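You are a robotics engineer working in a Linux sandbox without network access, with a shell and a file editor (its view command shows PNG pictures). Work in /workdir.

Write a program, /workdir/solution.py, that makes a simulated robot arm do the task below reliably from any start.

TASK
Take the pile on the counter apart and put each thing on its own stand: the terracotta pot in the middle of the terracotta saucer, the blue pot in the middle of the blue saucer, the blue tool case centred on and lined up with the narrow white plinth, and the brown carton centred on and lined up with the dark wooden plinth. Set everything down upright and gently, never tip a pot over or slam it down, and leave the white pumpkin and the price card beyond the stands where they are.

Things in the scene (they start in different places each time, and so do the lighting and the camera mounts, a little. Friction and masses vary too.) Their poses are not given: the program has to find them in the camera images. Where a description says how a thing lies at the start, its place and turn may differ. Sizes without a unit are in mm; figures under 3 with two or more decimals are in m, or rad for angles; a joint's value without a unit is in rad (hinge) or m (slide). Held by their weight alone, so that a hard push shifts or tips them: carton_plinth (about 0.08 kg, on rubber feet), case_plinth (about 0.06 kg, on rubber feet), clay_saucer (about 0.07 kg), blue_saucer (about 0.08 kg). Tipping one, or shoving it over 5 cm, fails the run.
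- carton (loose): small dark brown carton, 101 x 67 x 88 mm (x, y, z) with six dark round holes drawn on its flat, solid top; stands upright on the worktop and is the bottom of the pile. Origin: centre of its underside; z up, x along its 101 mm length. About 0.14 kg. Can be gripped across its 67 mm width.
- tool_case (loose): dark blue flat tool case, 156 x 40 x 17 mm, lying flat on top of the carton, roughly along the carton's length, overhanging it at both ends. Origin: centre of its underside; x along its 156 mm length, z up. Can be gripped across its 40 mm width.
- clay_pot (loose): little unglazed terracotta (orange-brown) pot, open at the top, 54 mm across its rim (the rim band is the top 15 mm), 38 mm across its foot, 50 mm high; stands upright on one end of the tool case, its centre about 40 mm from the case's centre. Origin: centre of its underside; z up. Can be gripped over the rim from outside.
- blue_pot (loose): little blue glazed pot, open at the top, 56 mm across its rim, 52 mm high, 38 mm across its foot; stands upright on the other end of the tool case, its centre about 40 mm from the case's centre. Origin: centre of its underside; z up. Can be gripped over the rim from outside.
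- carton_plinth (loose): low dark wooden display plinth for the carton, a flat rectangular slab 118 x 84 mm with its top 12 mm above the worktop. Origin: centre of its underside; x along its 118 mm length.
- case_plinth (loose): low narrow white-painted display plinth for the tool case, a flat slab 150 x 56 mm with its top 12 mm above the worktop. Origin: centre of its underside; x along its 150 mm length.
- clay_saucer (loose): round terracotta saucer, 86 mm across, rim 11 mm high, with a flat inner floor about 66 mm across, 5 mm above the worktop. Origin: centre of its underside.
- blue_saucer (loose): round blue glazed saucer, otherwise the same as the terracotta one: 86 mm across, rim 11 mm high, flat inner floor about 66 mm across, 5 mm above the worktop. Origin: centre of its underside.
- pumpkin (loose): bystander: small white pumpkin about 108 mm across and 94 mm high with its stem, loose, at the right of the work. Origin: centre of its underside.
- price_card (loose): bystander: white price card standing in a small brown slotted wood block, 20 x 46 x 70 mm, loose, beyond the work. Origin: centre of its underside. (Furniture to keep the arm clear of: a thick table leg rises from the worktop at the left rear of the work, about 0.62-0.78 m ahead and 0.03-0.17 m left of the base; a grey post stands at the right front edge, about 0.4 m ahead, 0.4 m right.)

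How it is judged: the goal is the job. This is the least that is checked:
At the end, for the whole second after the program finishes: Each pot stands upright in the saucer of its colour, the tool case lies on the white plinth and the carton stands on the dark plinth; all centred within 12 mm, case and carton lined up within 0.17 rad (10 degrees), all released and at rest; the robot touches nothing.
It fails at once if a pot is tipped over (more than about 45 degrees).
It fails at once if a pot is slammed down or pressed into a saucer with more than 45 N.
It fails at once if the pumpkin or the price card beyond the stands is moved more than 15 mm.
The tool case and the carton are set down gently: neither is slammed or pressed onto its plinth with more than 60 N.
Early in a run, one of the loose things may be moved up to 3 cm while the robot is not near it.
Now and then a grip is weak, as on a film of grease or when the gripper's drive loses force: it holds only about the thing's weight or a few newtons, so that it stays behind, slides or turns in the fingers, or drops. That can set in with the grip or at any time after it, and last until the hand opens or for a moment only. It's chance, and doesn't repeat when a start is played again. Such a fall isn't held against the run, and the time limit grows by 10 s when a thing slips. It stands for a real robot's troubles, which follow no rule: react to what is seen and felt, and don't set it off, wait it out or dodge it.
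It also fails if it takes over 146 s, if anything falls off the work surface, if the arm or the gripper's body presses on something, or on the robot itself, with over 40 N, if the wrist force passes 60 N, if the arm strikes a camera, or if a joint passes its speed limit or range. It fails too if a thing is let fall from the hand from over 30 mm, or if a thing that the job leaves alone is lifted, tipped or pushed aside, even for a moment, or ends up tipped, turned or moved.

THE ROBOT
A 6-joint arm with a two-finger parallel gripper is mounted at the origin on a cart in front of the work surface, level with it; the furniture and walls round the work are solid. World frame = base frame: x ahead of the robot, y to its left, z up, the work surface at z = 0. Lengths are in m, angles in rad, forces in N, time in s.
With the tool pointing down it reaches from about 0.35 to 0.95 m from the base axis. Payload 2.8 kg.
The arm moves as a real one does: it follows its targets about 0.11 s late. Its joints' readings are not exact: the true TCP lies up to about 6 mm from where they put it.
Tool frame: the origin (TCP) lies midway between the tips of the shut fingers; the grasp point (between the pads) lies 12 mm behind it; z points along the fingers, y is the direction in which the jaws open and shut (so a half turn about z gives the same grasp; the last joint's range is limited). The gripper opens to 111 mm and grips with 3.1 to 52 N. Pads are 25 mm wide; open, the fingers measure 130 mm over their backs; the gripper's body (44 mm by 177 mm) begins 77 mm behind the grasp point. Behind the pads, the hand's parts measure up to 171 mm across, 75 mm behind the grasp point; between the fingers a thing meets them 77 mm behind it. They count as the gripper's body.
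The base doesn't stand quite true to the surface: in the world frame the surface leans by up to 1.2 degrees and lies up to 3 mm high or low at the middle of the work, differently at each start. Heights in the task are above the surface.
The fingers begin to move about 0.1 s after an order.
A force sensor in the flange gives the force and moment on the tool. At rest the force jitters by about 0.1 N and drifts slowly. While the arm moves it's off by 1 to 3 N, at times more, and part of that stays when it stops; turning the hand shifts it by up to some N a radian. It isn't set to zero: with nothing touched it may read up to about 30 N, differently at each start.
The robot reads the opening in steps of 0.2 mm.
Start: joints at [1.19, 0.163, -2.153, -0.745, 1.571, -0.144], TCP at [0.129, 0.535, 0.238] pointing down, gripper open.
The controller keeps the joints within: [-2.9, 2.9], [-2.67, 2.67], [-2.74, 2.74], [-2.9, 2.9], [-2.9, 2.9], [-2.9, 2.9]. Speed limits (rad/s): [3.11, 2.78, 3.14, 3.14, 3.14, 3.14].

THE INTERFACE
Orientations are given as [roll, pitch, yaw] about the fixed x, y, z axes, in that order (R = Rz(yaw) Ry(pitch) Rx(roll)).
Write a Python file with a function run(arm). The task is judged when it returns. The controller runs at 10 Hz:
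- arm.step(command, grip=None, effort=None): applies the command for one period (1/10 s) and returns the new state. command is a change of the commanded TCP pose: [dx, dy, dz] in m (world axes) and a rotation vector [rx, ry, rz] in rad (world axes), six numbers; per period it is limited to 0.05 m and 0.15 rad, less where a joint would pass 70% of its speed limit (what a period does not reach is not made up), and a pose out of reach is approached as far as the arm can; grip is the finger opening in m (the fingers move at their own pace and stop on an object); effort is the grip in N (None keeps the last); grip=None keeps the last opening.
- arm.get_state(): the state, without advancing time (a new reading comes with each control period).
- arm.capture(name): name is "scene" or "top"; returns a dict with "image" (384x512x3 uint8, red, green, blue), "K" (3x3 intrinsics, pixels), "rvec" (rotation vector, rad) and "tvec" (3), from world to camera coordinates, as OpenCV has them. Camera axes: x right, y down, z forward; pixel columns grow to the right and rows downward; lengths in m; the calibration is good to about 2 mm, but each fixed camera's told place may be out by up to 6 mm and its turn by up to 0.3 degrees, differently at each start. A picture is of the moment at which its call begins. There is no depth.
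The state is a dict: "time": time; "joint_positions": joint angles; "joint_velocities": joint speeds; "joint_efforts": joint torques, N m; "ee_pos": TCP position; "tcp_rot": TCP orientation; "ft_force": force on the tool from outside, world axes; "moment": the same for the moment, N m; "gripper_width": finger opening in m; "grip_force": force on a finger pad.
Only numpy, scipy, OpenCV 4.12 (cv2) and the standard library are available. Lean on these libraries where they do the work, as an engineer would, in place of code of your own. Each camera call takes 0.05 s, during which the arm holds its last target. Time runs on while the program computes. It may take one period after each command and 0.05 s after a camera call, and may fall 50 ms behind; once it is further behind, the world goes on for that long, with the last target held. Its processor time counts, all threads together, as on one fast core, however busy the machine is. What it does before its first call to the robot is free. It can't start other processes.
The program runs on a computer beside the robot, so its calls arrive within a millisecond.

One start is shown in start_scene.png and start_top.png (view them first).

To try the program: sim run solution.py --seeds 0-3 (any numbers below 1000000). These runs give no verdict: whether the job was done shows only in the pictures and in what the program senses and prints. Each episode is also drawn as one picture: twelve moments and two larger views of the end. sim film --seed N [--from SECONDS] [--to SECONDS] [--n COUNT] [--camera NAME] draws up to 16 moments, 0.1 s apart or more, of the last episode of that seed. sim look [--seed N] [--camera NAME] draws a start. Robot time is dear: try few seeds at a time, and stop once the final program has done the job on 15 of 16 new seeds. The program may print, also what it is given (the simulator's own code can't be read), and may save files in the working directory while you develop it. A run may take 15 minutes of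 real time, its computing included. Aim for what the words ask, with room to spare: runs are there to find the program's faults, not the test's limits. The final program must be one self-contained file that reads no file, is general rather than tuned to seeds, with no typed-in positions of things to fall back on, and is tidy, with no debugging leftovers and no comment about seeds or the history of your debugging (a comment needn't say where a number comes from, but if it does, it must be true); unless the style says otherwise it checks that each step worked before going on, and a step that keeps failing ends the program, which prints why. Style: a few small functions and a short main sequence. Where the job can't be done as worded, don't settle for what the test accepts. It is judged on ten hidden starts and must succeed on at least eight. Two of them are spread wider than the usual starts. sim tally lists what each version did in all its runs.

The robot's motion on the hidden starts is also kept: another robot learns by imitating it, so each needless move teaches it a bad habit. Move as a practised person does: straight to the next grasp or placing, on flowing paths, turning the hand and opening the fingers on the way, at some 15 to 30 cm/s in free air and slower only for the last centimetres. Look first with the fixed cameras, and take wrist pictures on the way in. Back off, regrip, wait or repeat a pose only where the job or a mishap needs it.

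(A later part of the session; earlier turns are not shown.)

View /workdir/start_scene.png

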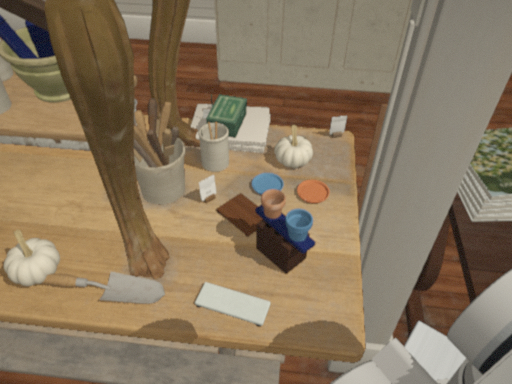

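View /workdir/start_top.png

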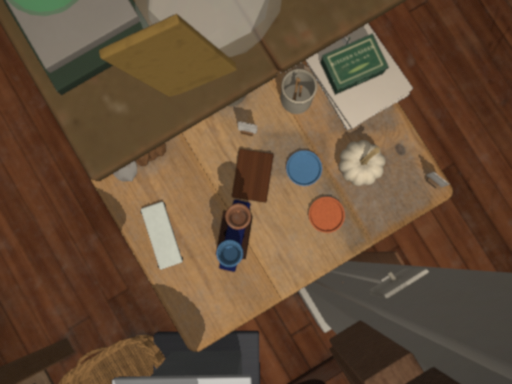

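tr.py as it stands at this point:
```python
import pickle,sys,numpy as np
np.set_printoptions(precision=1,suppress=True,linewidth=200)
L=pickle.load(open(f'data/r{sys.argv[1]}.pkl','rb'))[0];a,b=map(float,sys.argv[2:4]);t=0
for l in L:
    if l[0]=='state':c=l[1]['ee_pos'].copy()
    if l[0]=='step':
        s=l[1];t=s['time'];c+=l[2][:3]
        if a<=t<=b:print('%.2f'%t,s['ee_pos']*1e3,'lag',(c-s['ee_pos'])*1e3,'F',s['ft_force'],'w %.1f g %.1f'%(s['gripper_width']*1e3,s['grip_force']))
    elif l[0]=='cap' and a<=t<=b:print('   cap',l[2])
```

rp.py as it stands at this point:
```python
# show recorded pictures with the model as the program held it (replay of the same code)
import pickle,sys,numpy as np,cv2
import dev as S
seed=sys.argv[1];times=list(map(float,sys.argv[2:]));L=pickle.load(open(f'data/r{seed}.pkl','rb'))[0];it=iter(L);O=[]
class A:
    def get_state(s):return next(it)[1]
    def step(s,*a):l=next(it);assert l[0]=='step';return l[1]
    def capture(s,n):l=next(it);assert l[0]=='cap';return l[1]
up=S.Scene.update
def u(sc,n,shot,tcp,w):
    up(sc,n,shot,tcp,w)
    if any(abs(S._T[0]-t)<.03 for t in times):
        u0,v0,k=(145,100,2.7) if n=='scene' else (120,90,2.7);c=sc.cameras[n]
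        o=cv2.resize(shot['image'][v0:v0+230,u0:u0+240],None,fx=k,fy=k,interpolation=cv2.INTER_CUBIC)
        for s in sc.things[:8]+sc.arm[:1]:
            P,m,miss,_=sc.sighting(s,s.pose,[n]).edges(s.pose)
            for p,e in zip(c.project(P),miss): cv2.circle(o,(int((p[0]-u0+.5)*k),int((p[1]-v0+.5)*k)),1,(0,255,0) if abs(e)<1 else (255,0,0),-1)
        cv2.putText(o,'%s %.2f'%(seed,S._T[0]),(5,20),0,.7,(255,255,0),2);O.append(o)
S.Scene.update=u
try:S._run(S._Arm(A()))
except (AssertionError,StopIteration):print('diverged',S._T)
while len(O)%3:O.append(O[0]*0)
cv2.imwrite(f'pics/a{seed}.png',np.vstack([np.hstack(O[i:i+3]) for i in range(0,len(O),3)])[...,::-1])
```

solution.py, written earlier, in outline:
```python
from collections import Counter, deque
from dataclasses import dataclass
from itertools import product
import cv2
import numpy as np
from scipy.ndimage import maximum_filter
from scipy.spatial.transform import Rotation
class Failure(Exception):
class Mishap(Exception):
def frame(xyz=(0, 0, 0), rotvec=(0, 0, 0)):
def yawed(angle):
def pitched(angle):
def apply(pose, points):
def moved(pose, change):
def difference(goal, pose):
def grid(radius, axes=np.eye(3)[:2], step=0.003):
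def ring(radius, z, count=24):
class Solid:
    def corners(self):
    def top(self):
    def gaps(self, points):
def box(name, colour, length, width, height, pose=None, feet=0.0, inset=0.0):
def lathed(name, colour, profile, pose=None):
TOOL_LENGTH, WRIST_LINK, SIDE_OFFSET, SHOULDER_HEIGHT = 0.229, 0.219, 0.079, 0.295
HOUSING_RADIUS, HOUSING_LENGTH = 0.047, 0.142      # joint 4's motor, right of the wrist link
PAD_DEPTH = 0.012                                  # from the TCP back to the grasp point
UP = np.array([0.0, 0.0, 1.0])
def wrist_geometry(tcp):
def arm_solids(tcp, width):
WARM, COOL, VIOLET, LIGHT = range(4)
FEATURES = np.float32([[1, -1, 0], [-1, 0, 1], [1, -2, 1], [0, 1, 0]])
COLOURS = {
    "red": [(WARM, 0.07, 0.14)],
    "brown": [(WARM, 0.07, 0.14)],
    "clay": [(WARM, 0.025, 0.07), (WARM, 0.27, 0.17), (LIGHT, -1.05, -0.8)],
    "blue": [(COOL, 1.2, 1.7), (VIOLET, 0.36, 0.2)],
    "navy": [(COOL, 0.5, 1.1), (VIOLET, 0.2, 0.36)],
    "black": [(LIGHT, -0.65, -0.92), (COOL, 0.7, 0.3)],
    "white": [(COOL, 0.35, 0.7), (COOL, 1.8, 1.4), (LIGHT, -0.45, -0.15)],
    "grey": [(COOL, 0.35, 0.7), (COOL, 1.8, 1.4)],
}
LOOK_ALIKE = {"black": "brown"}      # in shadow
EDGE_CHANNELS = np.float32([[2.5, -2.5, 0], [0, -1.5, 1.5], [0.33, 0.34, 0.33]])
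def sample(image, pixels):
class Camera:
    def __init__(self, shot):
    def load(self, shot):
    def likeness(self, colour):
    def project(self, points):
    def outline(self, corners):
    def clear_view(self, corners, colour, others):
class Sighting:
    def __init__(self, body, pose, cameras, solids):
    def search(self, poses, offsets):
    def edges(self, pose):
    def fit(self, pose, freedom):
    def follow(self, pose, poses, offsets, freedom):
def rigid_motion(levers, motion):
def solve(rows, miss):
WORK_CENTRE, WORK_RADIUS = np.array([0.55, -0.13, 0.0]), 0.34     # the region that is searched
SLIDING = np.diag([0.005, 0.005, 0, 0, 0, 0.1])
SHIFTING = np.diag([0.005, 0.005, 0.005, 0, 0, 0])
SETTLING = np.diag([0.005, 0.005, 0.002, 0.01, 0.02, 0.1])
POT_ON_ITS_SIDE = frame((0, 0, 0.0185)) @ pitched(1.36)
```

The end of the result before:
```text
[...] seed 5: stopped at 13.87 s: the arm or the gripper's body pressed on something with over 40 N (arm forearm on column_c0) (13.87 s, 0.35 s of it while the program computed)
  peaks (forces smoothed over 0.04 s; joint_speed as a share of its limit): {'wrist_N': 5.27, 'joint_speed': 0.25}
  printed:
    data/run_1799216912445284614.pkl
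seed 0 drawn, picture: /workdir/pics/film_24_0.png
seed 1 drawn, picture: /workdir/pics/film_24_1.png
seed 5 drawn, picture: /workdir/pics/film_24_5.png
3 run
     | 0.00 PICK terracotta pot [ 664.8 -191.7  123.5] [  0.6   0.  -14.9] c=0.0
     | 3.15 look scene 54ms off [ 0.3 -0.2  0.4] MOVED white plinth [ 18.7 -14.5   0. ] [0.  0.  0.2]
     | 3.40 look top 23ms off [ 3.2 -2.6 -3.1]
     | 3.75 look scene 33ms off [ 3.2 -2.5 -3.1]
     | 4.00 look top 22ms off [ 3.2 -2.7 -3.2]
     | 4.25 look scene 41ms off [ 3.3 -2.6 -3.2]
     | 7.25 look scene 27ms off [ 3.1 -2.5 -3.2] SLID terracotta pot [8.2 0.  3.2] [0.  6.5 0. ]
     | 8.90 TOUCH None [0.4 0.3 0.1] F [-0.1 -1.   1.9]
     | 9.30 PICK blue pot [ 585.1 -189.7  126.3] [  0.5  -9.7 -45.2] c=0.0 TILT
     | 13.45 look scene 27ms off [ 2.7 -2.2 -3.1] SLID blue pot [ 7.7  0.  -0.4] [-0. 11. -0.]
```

```bash
cd /workdir; for s in 0 1 5; do cp data/r$s.pkl old/b$s.pkl; done; python3 tr.py 5 12.2 14; python3 tr.py 1 16.2 17.5; python3 tr.py 0 17.5 18.7;  python3 tr.py 0 28.9 30.2
python3 - <<'E'
import pickle,numpy as np
np.set_printoptions(precision=3,suppress=True,linewidth=200)
for f in('old/r5.pkl','old/b5.pkl'):
  print(f)
  for l in pickle.load(open(f,'rb'))[0]:
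    if l[0]=='step' and 13.1<l[1]['time']<14.5:s=l[1];print('%.2f'%s['time'],s['joint_positions'],s['joint_efforts'][:3],s['ee_pos'],s['tcp_rot'])
E
python3 rp.py 5 7.25 13.45 13.1>/dev/null;  python3 rp.py 0 31.21 13.26 >/dev/null; python3 -c "
import cv2,numpy as np
cv2.imwrite('pics/a.png',np.vstack([cv2.imread('pics/a5.png'),cv2.imread('pics/a0.png')]))"
```

View /workdir/pics/a.png

View /workdir/pics/film_24_5.png

View /workdir/pics/film_24_0.png

```text
12.20 [ 582.3 -186.9  131. ] lag [-0.3 -0.4 -1.3] F [  5.8 -19.1   1.6] w 55.1 g 12.0
12.30 [ 582.4 -187.   131. ] lag [-0.4 -0.3  0.2] F [  5.1 -18.9   2.4] w 55.1 g 12.0
12.40 [ 582.6 -187.   131.1] lag [-0.6 -0.3  4.6] F [  6.8 -19.6  -3.6] w 55.1 g 12.0
12.50 [ 581.4 -186.5  131.7] lag [ 0.5 -0.8 13. ] F [  6.6 -19.5  -4.7] w 55.1 g 12.0
12.60 [ 581.1 -186.4  140.2] lag [ 0.9 -1.  18. ] F [  6.5 -19.   -4.9] w 55.1 g 12.0
12.70 [ 581.6 -188.   155.6] lag [-2.  -7.4 17.8] F [  6.9 -18.5  -4.8] w 55.1 g 12.0
12.80 [ 580.  -196.3  171.9] lag [ -6.4 -18.8  10. ] F [  7.6 -18.5  -3.3] w 55.1 g 12.0
12.90 [ 575.4 -214.4  183.7] lag [ -9.5 -26.3   1.4] F [  6.1 -18.2  -5. ] w 55.1 g 12.0
13.00 [ 568.  -239.1  188. ] lag [-10.1 -28.5  -2.5] F [  4.8 -19.6  -4. ] w 55.1 g 12.0
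13.10 [ 559.8 -266.   190.4] lag [ -9.9 -28.4  -4.9] F [  5.9 -17.2  -5.1] w 55.1 g 12.0
   cap top
13.25 [ 550.2 -298.3  192.1] lag [ -8.  -22.9  -9.9] F [  6.3 -17.   -4.3] w 55.1 g 12.0
13.35 [ 543.7 -319.3  187.9] lag [ -8.4 -24.9 -19.6] F [  5.8 -17.6  -3.3] w 55.1 g 12.0
13.45 [ 537.  -341.9  176.2] lag [ -6.  -16.5 -30.5] F [  7.4 -18.9  -1.7] w 55.1 g 12.0
   cap scene
13.60 [ 529.4 -358.4  145.3] lag [ -0.7  -4.5 -19.6] F [  5.1 -18.1  -4.1] w 55.1 g 12.0
13.70 [ 529.4 -363.3  130.2] lag [ -2.   -1.3 -25. ] F [  6.6 -19.7  -4.4] w 55.1 g 12.0
13.80 [ 529.1 -366.   112.9] lag [ -2.5   1.6 -26.7] F [  6.6 -20.5  -3.5] w 55.1 g 12.0
16.20 [544.1 -40.8  98.5] lag [-0.1  0.  -0.9] F [ -4.7 -13.3  -5.9] w 66.1 g 0.0
16.30 [544.3 -40.6  98.6] lag [-0.3 -0.2 -1. ] F [ -4.4 -13.   -5.9] w 58.4 g 0.0
16.40 [544.4 -40.5  98.6] lag [-0.3 -0.2 -1. ] F [ -4.2 -13.4  -5.9] w 46.6 g 0.0
16.50 [544.4 -40.4  98.6] lag [-0.3 -0.3 -1.1] F [ -4.2 -13.4  -6.2] w 39.4 g 12.0
16.60 [544.4 -40.4  98.6] lag [-0.3 -0.3 -1. ] F [ -4.2 -13.3  -6.2] w 39.4 g 12.0
16.70 [544.4 -40.4  98.6] lag [-0.3 -0.3  0.4] F [ -4.7 -13.2  -5.7] w 39.4 g 8.9
16.80 [544.4 -40.4  98.7] lag [-0.3 -0.3  4.9] F [ -4.3 -13.4  -6.6] w 39.4 g 8.3
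16.90 [542.3 -40.   99.6] lag [ 1.8 -1.  13. ] F [ -3.4 -13.6  -7.9] w 39.4 g 8.3
17.00 [540.5 -39.5 106.8] lag [  6.4 -11.2  13.6] F [ -4.8 -13.4  -7. ] w 38.8 g 8.1
17.10 [545.2 -45.5 118.6] lag [  6.5 -22.2   5.3] F [ -4.7 -11.3  -6.2] w 14.9 g 0.0
17.20 [551.7 -60.9 125.8] lag [  2.5 -15.3  -0.2] F [ -4.1 -12.8  -6.7] w 2.0 g 0.0
17.30 [554.1 -72.4 127.5] lag [ 0.1 -3.7 -0.4] F [ -3.7 -14.2  -6.4] w 9.4 g 0.0
17.40 [553.6 -75.2 127.1] lag [ 0.6 -0.9  4.5] F [ -4.  -13.7  -6.7] w 21.2 g 0.0
17.50 [552.6 -75.  128.9] lag [ 1.6 -1.1 11.6] F [ -3.8 -13.   -7.4] w 33.5 g 0.0
17.51 [645.1 -26.3 104.3] lag [ 0.4  0.3 -0.5] F [ 12.4   4.1 -20. ] w 66.1 g 0.0
17.61 [645.4 -26.3 104.5] lag [ 0.1  0.4 -0.8] F [ 12.1   4.9 -19.9] w 58.4 g 0.0
17.71 [645.6 -25.8 104.6] lag [-0.1 -0.2 -0.9] F [ 11.8   4.4 -19.9] w 46.6 g 0.0
17.81 [645.6 -25.4 104.7] lag [-0.2 -0.6 -0.9] F [ 12.2   4.7 -20.4] w 39.4 g 12.0
17.91 [645.6 -25.4 104.6] lag [-0.2 -0.6 -0.9] F [ 12.1   4.6 -20.4] w 39.4 g 12.0
18.01 [645.6 -25.4 104.7] lag [-0.2 -0.6  0.5] F [ 12.4   4.6 -19.4] w 39.4 g 3.8
18.11 [645.6 -25.4 104.7] lag [-0.2 -0.6  5. ] F [ 12.2   4.6 -20.6] w 39.4 g 3.2
18.21 [646.6 -25.5 108. ] lag [-1.3 -0.4 10.7] F [ 11.3   3.9 -21.5] w 39.4 g 3.2
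18.31 [645.6 -25.4 117.3] lag [-10.5   1.1   9.1] F [ 13.8   4.5 -20. ] w 38.2 g 2.7
18.41 [635.8 -23.8 126.3] lag [-18.2   2.3   3.6] F [ 13.    4.4 -19.1] w 13.9 g 0.0
18.51 [621.9 -20.4 132. ] lag [-12.9   0.3  -0.4] F [ 12.    5.  -19.7] w 1.8 g 0.0
18.61 [612.5 -18.1 133. ] lag [-3.5 -2.   0.1] F [ 11.8   5.7 -20. ] w 9.4 g 0.0
28.91 [ 477.  -263.8   94.2] lag [  5.3  -3.8 -14.7] F [ 13.    8.4 -23.4] w 66.1 g 12.0
29.01 [ 475.8 -263.3   79.1] lag [ 6.5 -4.3 -9.8] F [ 14.2   8.8 -22.6] w 66.1 g 12.0
29.11 [ 474.8 -262.3   67.8] lag [ 7.5 -5.2 -6. ] F [ 13.6   9.3 -22.7] w 66.1 g 12.0
29.21 [ 474.  -261.6   59.5] lag [ 8.2 -5.9 -3. ] F [ 13.3   7.9 -23.2] w 66.1 g 12.0
29.31 [ 472.6 -262.1   53.2] lag [ 9.6 -5.4 -0. ] F [ 12.3   8.6 -22.4] w 66.1 g 12.0
29.41 [ 472.8 -263.2   50.3] lag [ 9.5 -4.4  1.1] F [ 9.7 13.8 -1.7] w 66.1 g 12.0
29.51 [ 473.5 -264.9   50.3] lag [-0.7  1.8  0.5] F [ 13.7   9.7 -22.3] w 66.1 g 12.0
29.61 [ 469.1 -264.1   50.3] lag [3.7 0.9 0.5] F [ 15.9   9.1 -13.1] w 65.9 g 12.0
29.71 [ 464.3 -262.4   46.8] lag [ 8.5 -0.7  4. ] F [ 13.3   9.1 -22.8] w 73.5 g 0.0
29.81 [ 463.6 -261.9   46.7] lag [ 9.2 -1.3  4.1] F [ 13.3   9.5 -21.4] w 85.3 g 0.0
29.91 [ 463.2 -261.4   46.5] lag [ 9.6 -1.7  5.8] F [ 13.5   9.2 -22.1] w 91.9 g 0.0
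30.01 [ 462.5 -261.    46.4] lag [10.3 -2.2 10.4] F [ 13.6   9.  -22.3] w 92.9 g 0.0
30.11 [ 461.5 -260.3   48.9] lag [11.3 -2.9 16.9] F [ 12.6   8.5 -22.3] w 92.9 g 0.0
old/r5.pkl
13.23 [-0.733  0.573 -2.115 -1.264  1.611 -0.208] [-10.352 -18.316  28.002] [ 0.527 -0.356  0.135] [-3.132 -0.151 -0.523]
13.33 [-0.739  0.611 -2.103 -1.269  1.611 -0.217] [-13.903  24.378  19.199] [ 0.526 -0.359  0.117] [-3.129 -0.131 -0.521]
13.43 [-0.742  0.659 -2.098 -1.307  1.61  -0.22 ] [-13.88    2.8    21.038] [ 0.525 -0.362  0.098] [-3.13  -0.126 -0.52 ]
13.53 [-0.743  0.709 -2.097 -1.349  1.609 -0.222] [-14.621 -18.955  22.002] [ 0.524 -0.362  0.077] [-3.129 -0.12  -0.52 ]
13.63 [-0.743  0.751 -2.094 -1.385  1.609 -0.222] [-14.945 -22.438  21.311] [ 0.524 -0.361  0.061] [-3.129 -0.117 -0.52 ]
13.73 [-0.743  0.784 -2.09  -1.414  1.609 -0.222] [-14.906 -19.952  21.194] [ 0.524 -0.361  0.048] [-3.129 -0.117 -0.519]
13.83 [-0.743  0.81  -2.084 -1.439  1.609 -0.223] [-14.613 -18.436  20.014] [ 0.525 -0.362  0.04 ] [-3.13  -0.121 -0.518]
13.93 [-0.743  0.831 -2.078 -1.457  1.609 -0.224] [-14.484 -21.868  19.161] [ 0.526 -0.363  0.033] [-3.13  -0.124 -0.517]
14.03 [-0.743  0.845 -2.075 -1.468  1.61  -0.224] [-14.167 -23.039  19.247] [ 0.526 -0.364  0.028] [-3.131 -0.125 -0.517]
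14.13 [-0.743  0.854 -2.072 -1.475  1.609 -0.225] [-13.974 -21.431  18.942] [ 0.527 -0.364  0.025] [-3.131 -0.126 -0.516]
14.23 [-0.743  0.858 -2.071 -1.48   1.61  -0.225] [-13.792 -16.871  18.702] [ 0.527 -0.364  0.024] [-3.131 -0.127 -0.516]
14.33 [-0.743  0.86  -2.07  -1.482  1.609 -0.225] [-13.624 -11.12   18.047] [ 0.528 -0.365  0.023] [-3.132 -0.129 -0.516]
14.43 [-0.743  0.861 -2.069 -1.484  1.61  -0.225] [-12.36  -18.85   16.196] [ 0.528 -0.365  0.023] [-3.132 -0.13  -0.516]
old/b5.pkl
13.25 [-0.615  0.432 -2.137 -1.18   1.548  0.169] [-27.401  14.293  27.237] [ 0.55  -0.298  0.192] [-3.134 -0.183 -0.786]
13.35 [-0.651  0.448 -2.125 -1.181  1.554  0.13 ] [-22.674  42.725  23.276] [ 0.544 -0.319  0.188] [-3.135 -0.179 -0.782]
13.45 [-0.688  0.485 -2.114 -1.208  1.56   0.094] [-10.483  46.747  21.584] [ 0.537 -0.342  0.176] [-3.135 -0.18  -0.783]
13.60 [-0.717  0.556 -2.105 -1.247  1.566  0.066] [-11.422 -41.022  35.25 ] [ 0.529 -0.358  0.145] [-3.136 -0.157 -0.784]
13.70 [-0.725  0.583 -2.075 -1.205  1.57   0.056] [-14.362  -1.254  26.456] [ 0.529 -0.363  0.13 ] [-3.135 -0.118 -0.781]
13.80 [-0.73   0.61  -2.038 -1.142  1.574  0.051] [-13.585   0.741  25.717] [ 0.529 -0.366  0.113] [-3.135 -0.065 -0.78 ]
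```

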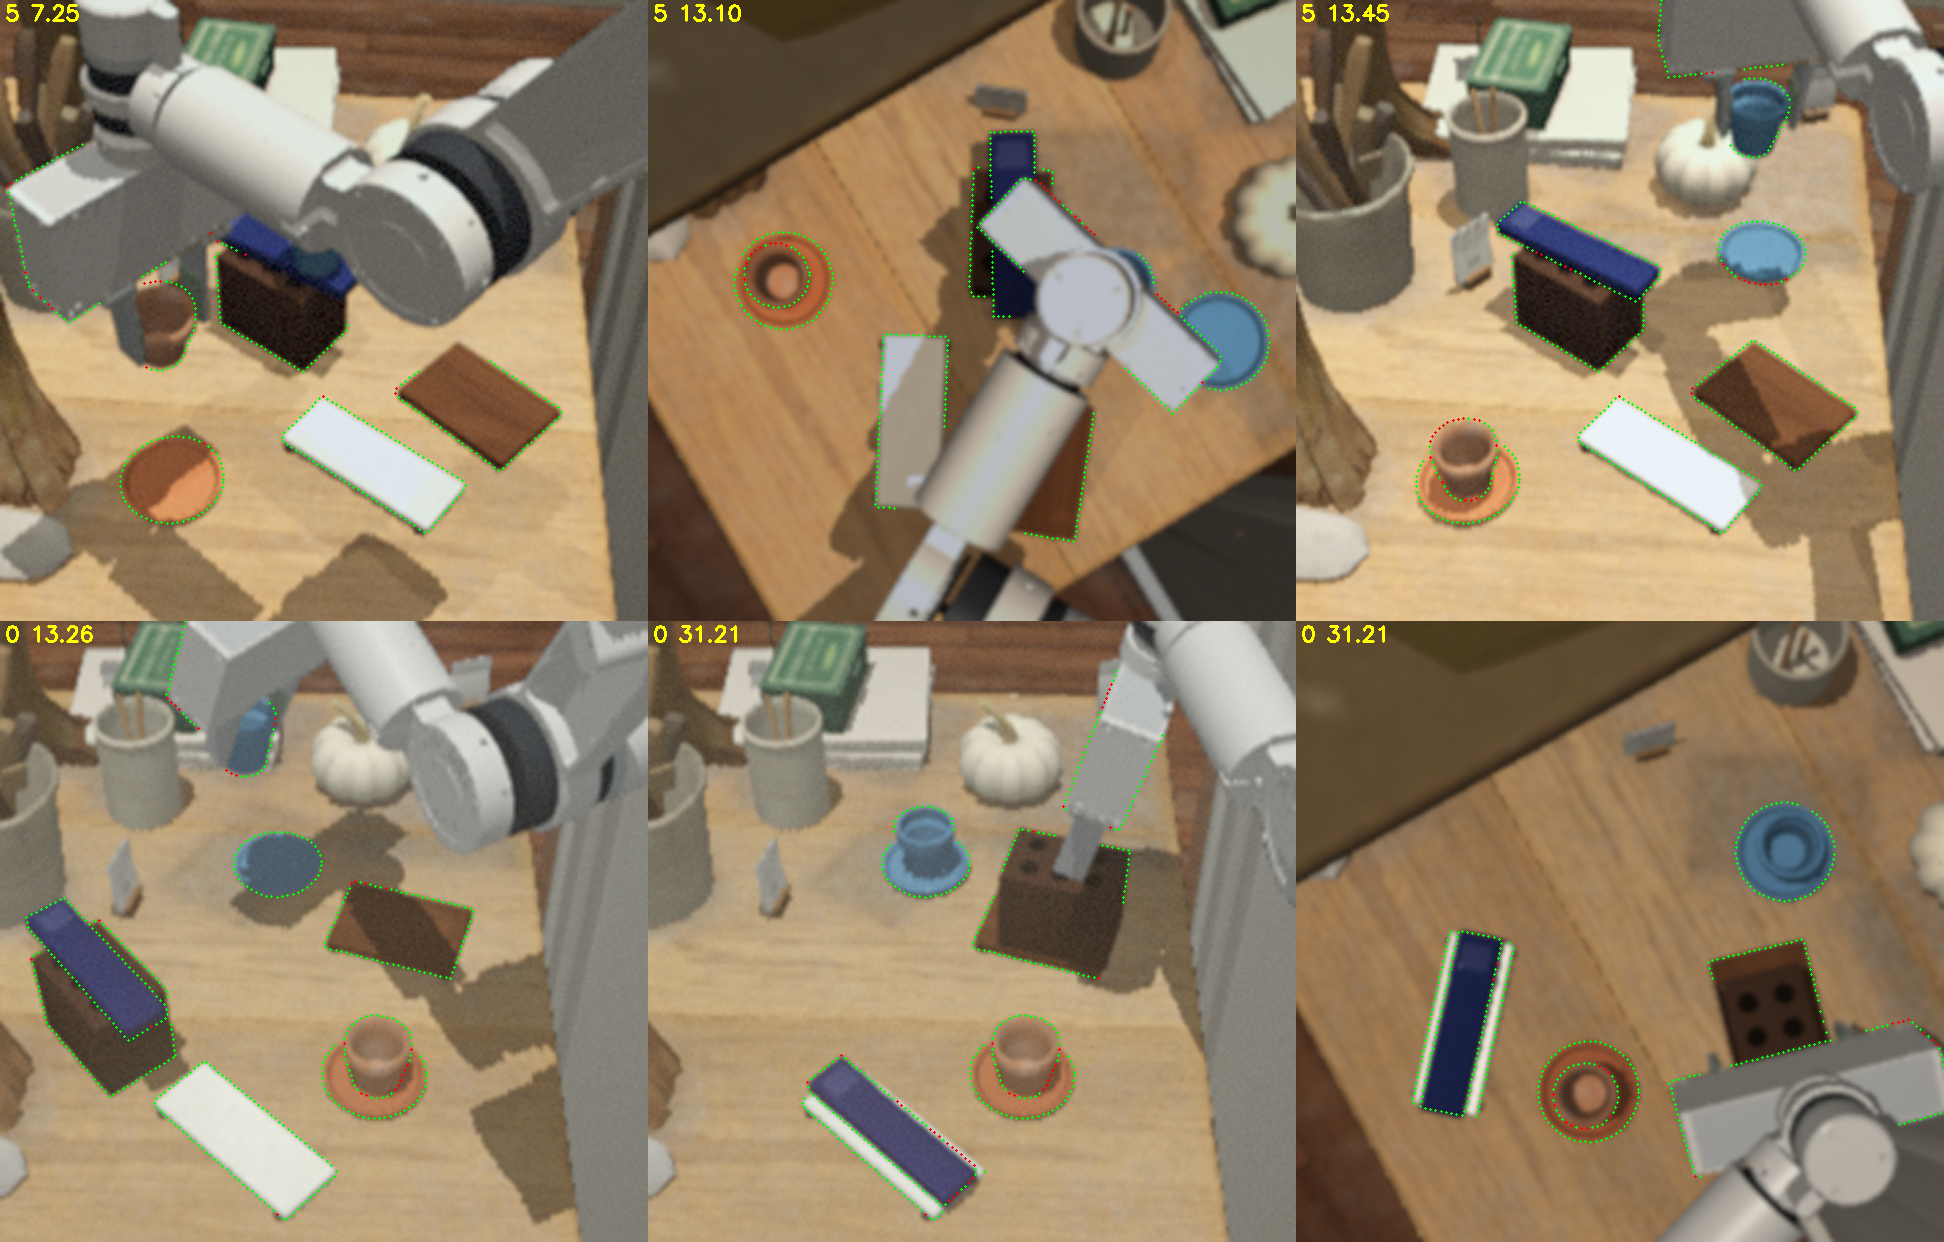

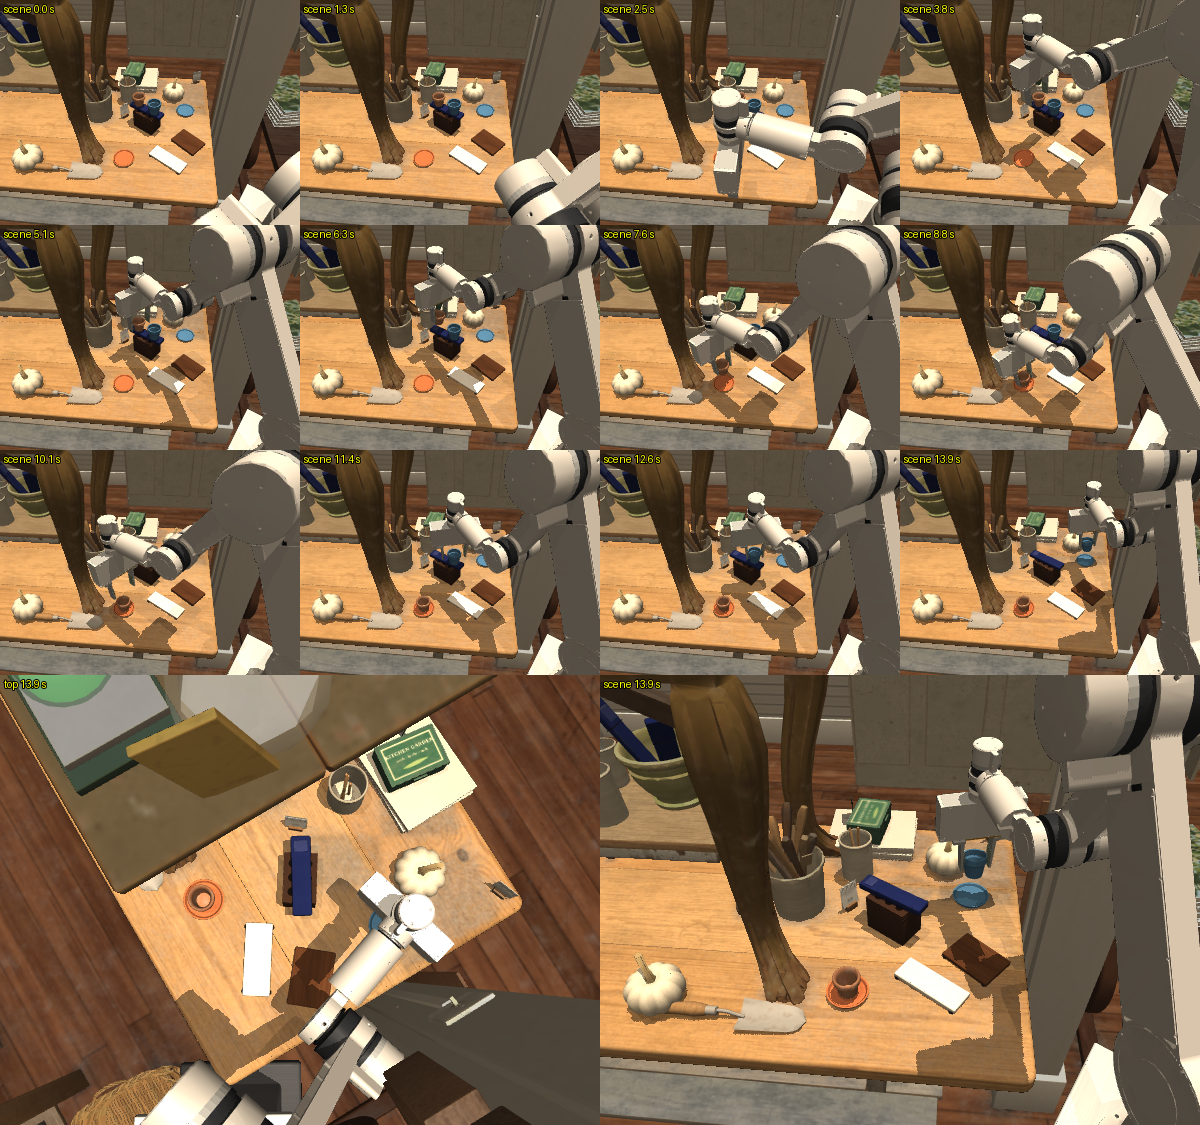

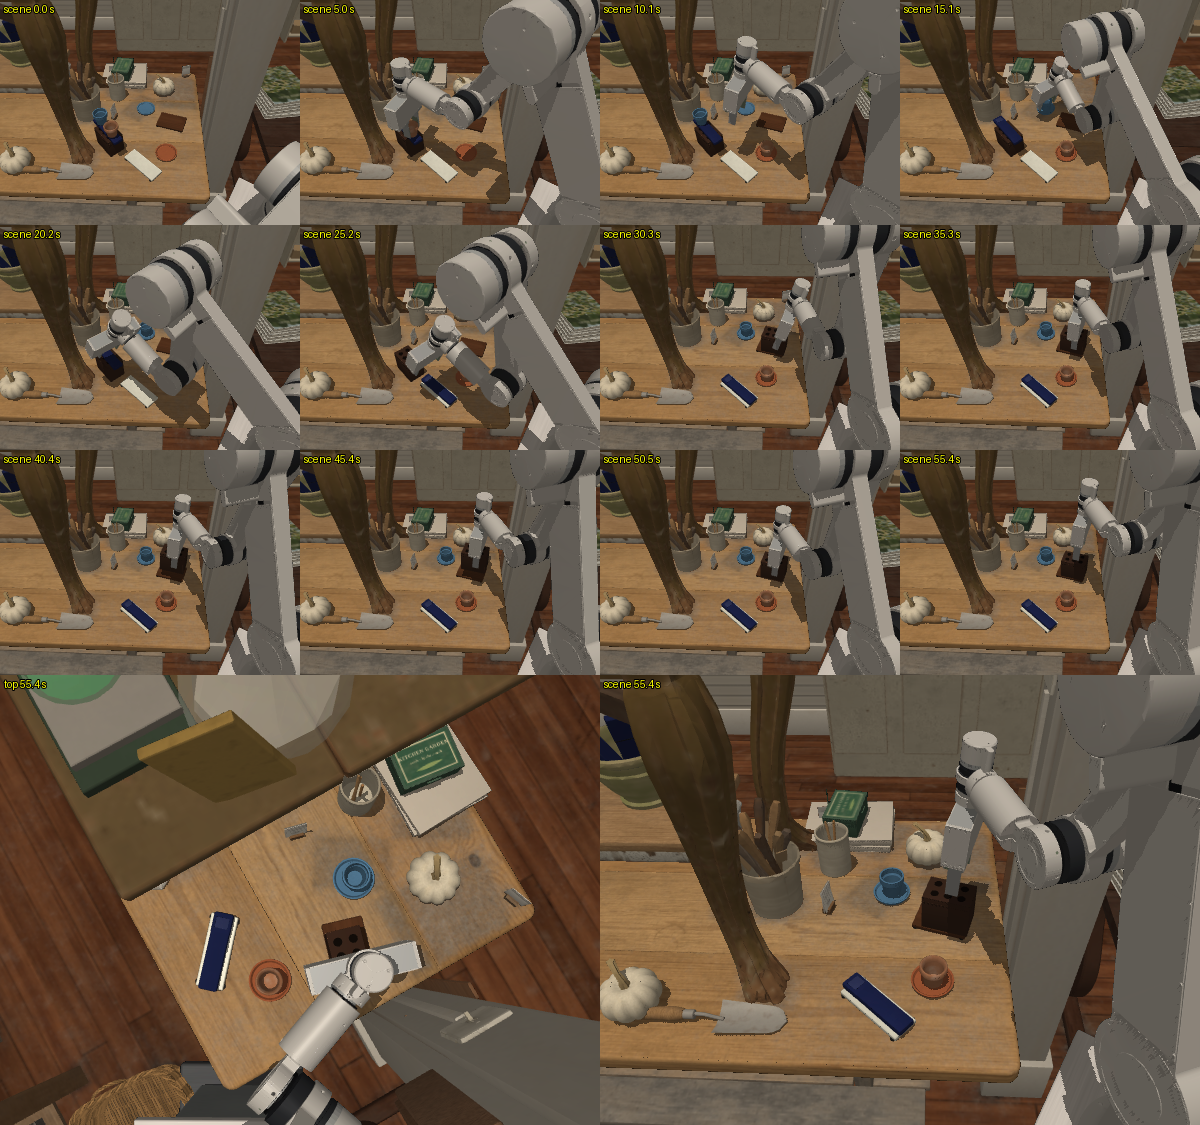

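```bash
cd /workdir; python3 - <<'E'
from solution import *
import pickle
np.set_printoptions(precision=2,suppress=True,linewidth=200)
for l in pickle.load(open('old/b0.pkl','rb'))[0]:
    if l[0]=='state':c=l[1]['ee_pos'].copy()
    if l[0]=='step':
        s=l[1];e=c-s['ee_pos'];c+=l[2][:3]
        if 22<s['time']<25.6:
            T=frame(s['ee_pos'],Rotation.from_euler('xyz',s['tcp_rot']).as_rotvec());w,j,le=wrist_geometry(T)
            print('%.2f'%s['time'],s['joint_positions'],s['joint_velocities'],e*1e3,'reach %.3f'%np.linalg.norm(j-SIDE_OFFSET*le-SHOULDER_HEIGHT*UP))
for p,r in(([0.529,-0.366,0.10],[-3.135,-0.035,-0.78]),([0.524,-0.361,0.061],[-3.129,-0.117,-0.52])):
    T=frame(np.array(p)+[.0027,-.0022,-.003],Rotation.from_euler('xyz',r).as_rotvec());print('gap mm',22-10*awkwardness(T[None],.06,[])**.5)
L=pickle.load(open('old/b5.pkl','rb'))[0];O=[]
for i,l in enumerate(L):
    if l[0]=='cap' and l[2]=='scene' and i>3 and round(L[i-1][1]['time'],1) in(7.2,7.3,13.4,13.5):
        c=Camera(l[1]);u,v=c.project(L[i-1][1]['ee_pos'][None])[0].astype(int);O.append(cv2.resize(l[1]['image'][v-45:v+25,u-35:u+35,::-1],(630,630),interpolation=cv2.INTER_CUBIC))
O.append(cv2.resize(cv2.imread('pics/film_24_5.png')[810:894,932:1016],(630,630),interpolation=cv2.INTER_CUBIC));cv2.imwrite('pics/a.png',np.hstack(O))
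E
```

View /workdir/pics/a.png

```text
22.11 [-0.15  0.94 -2.58 -2.48  1.55  0.07] [-0.03  0.57 -0.25 -0.92  0.07 -0.13] [-2.   -4.06 -3.43] reach 0.224
22.21 [-0.15  1.02 -2.6  -2.59  1.56  0.06] [-0.03  0.88 -0.11 -0.98  0.05 -0.1 ] [-7.1  -3.23 -9.23] reach 0.216
22.31 [-0.15  1.11 -2.6  -2.67  1.56  0.05] [-0.01  0.88 -0.   -0.65  0.03 -0.05] [-4.42 -3.41 -6.57] reach 0.215
22.41 [-0.15  1.19 -2.59 -2.72  1.56  0.05] [-0.    0.64  0.2  -0.38  0.01 -0.02] [ 0.55 -4.11 -2.44] reach 0.219
22.51 [-0.15  1.24 -2.57 -2.75  1.56  0.05] [-0.    0.42  0.21 -0.23  0.   -0.  ] [ 1.25 -4.26 -1.96] reach 0.226
22.61 [-0.15  1.27 -2.55 -2.77  1.56  0.05] [ 0.    0.3   0.18 -0.15  0.   -0.  ] [ 0.86 -4.21 -2.78] reach 0.233
22.71 [-0.15  1.3  -2.53 -2.78  1.56  0.05] [-0.02  0.24  0.15 -0.12  0.02 -0.01] [ 0.28 -4.19 -3.38] reach 0.239
22.81 [-0.16  1.32 -2.52 -2.79  1.57  0.05] [-0.03  0.18  0.11 -0.07  0.01 -0.01] [-0.19 -3.03 -3.02] reach 0.244
22.91 [-0.16  1.34 -2.51 -2.8   1.57  0.05] [-0.02  0.11  0.07 -0.05  0.01 -0.  ] [-0.12 -1.81 -1.96] reach 0.247
23.01 [-0.16  1.34 -2.51 -2.8   1.57  0.05] [-0.01  0.05  0.03 -0.02  0.   -0.  ] [-0.05 -0.99 -1.39] reach 0.248
23.11 [-0.16  1.35 -2.5  -2.81  1.57  0.05] [-0.01  0.02  0.02 -0.01  0.   -0.  ] [-0.18 -0.62 -1.03] reach 0.249
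23.21 [-0.16  1.35 -2.5  -2.81  1.57  0.05] [ 0.    0.02  0.02 -0.01  0.01 -0.  ] [-0.43 -0.4  -1.42] reach 0.250
23.31 [-0.16  1.35 -2.5  -2.81  1.57  0.05] [-0.    0.03  0.01 -0.01 -0.   -0.  ] [-0.43 -0.36 -1.31] reach 0.250
23.41 [-0.16  1.35 -2.5  -2.81  1.57  0.05] [-0.    0.03  0.01 -0.01 -0.   -0.  ] [-0.27 -0.37 -0.98] reach 0.251
23.51 [-0.16  1.36 -2.5  -2.81  1.57  0.05] [ 0.    0.02  0.02 -0.01  0.    0.  ] [-0.18 -0.37 -0.75] reach 0.251
23.61 [-0.16  1.36 -2.5  -2.81  1.57  0.05] [ 0.    0.02  0.01 -0.01  0.    0.  ] [-0.14 -0.39 -0.66] reach 0.252
23.71 [-0.16  1.36 -2.5  -2.81  1.57  0.05] [-0.    0.02  0.01 -0.01 -0.    0.  ] [-0.16 -0.39 -0.68] reach 0.252
23.81 [-0.16  1.36 -2.49 -2.81  1.57  0.05] [-0.    0.02  0.02 -0.02 -0.    0.  ] [-0.33 -0.37 -1.18] reach 0.253
23.91 [-0.16  1.36 -2.49 -2.81  1.57  0.05] [-0.  0. -0. -0. -0.  0.] [-0.46 -0.33 -1.91] reach 0.253
24.01 [-0.16  1.36 -2.49 -2.81  1.57  0.05] [ 0.  0.  0. -0. -0. -0.] [-0.11  0.03 -0.01] reach 0.253
24.11 [-0.16  1.36 -2.49 -2.81  1.57  0.05] [-0.  0. -0.  0. -0.  0.] [-0.11  0.02  0.04] reach 0.253
24.21 [-0.16  1.36 -2.49 -2.81  1.57  0.05] [-0. -0. -0. -0.  0.  0.] [-0.1   0.01  0.05] reach 0.253
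24.31 [-0.16  1.36 -2.49 -2.81  1.57  0.05] [ 0.  0.  0.  0.  0. -0.] [-0.11  0.02  0.04] reach 0.253
24.41 [-0.16  1.36 -2.49 -2.81  1.57  0.05] [-0.   -0.06 -0.01  0.    0.    0.  ] [-0.46  0.08  0.89] reach 0.253
24.51 [-0.16  1.35 -2.5  -2.81  1.57  0.05] [-0.   -0.21 -0.16  0.07 -0.    0.  ] [-0.69  0.11  0.2 ] reach 0.250
24.61 [-0.16  1.32 -2.52 -2.8   1.57  0.05] [ 0.   -0.38 -0.23  0.16  0.    0.  ] [-0.23  0.06  0.38] reach 0.243
24.71 [-0.16  1.28 -2.55 -2.78  1.57  0.05] [ 0.   -0.52 -0.28  0.24 -0.    0.  ] [-0.59  0.09  0.07] reach 0.235
24.81 [-0.16  1.21 -2.58 -2.74  1.57  0.05] [-0.   -0.8  -0.28  0.67  0.    0.03] [-0.94  0.15  2.36] reach 0.224
24.96 [-0.16  1.08 -2.6  -2.62  1.57  0.05] [-0.   -0.93 -0.01  1.4  -0.    0.09] [-3.66  0.64 -1.28] reach 0.216
25.06 [-0.16  0.97 -2.59 -2.44  1.57  0.06] [ 0.   -1.31  0.36  2.04 -0.02  0.14] [ 6.56 -0.72 12.28] reach 0.221
25.16 [-0.16  0.84 -2.53 -2.23  1.56  0.08] [-0.   -1.13  0.67  2.16 -0.02  0.17] [10.78 -0.84  7.6 ] reach 0.239
25.26 [-0.16  0.75 -2.46 -2.01  1.56  0.1 ] [-0.   -0.73  0.84  2.1  -0.01  0.18] [13.08 -0.77  2.86] reach 0.265
25.41 [-0.16  0.68 -2.36 -1.79  1.56  0.12] [-0.   -0.15  0.58  1.21  0.    0.13] [ 8.91  0.14 -0.71] reach 0.301
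25.51 [-0.16  0.68 -2.29 -1.66  1.56  0.13] [ 0.   -0.    0.71  1.1  -0.    0.12] [14.37 -0.72  2.6 ] reach 0.324
gap mm [-8.82]
gap mm [13.24]
```

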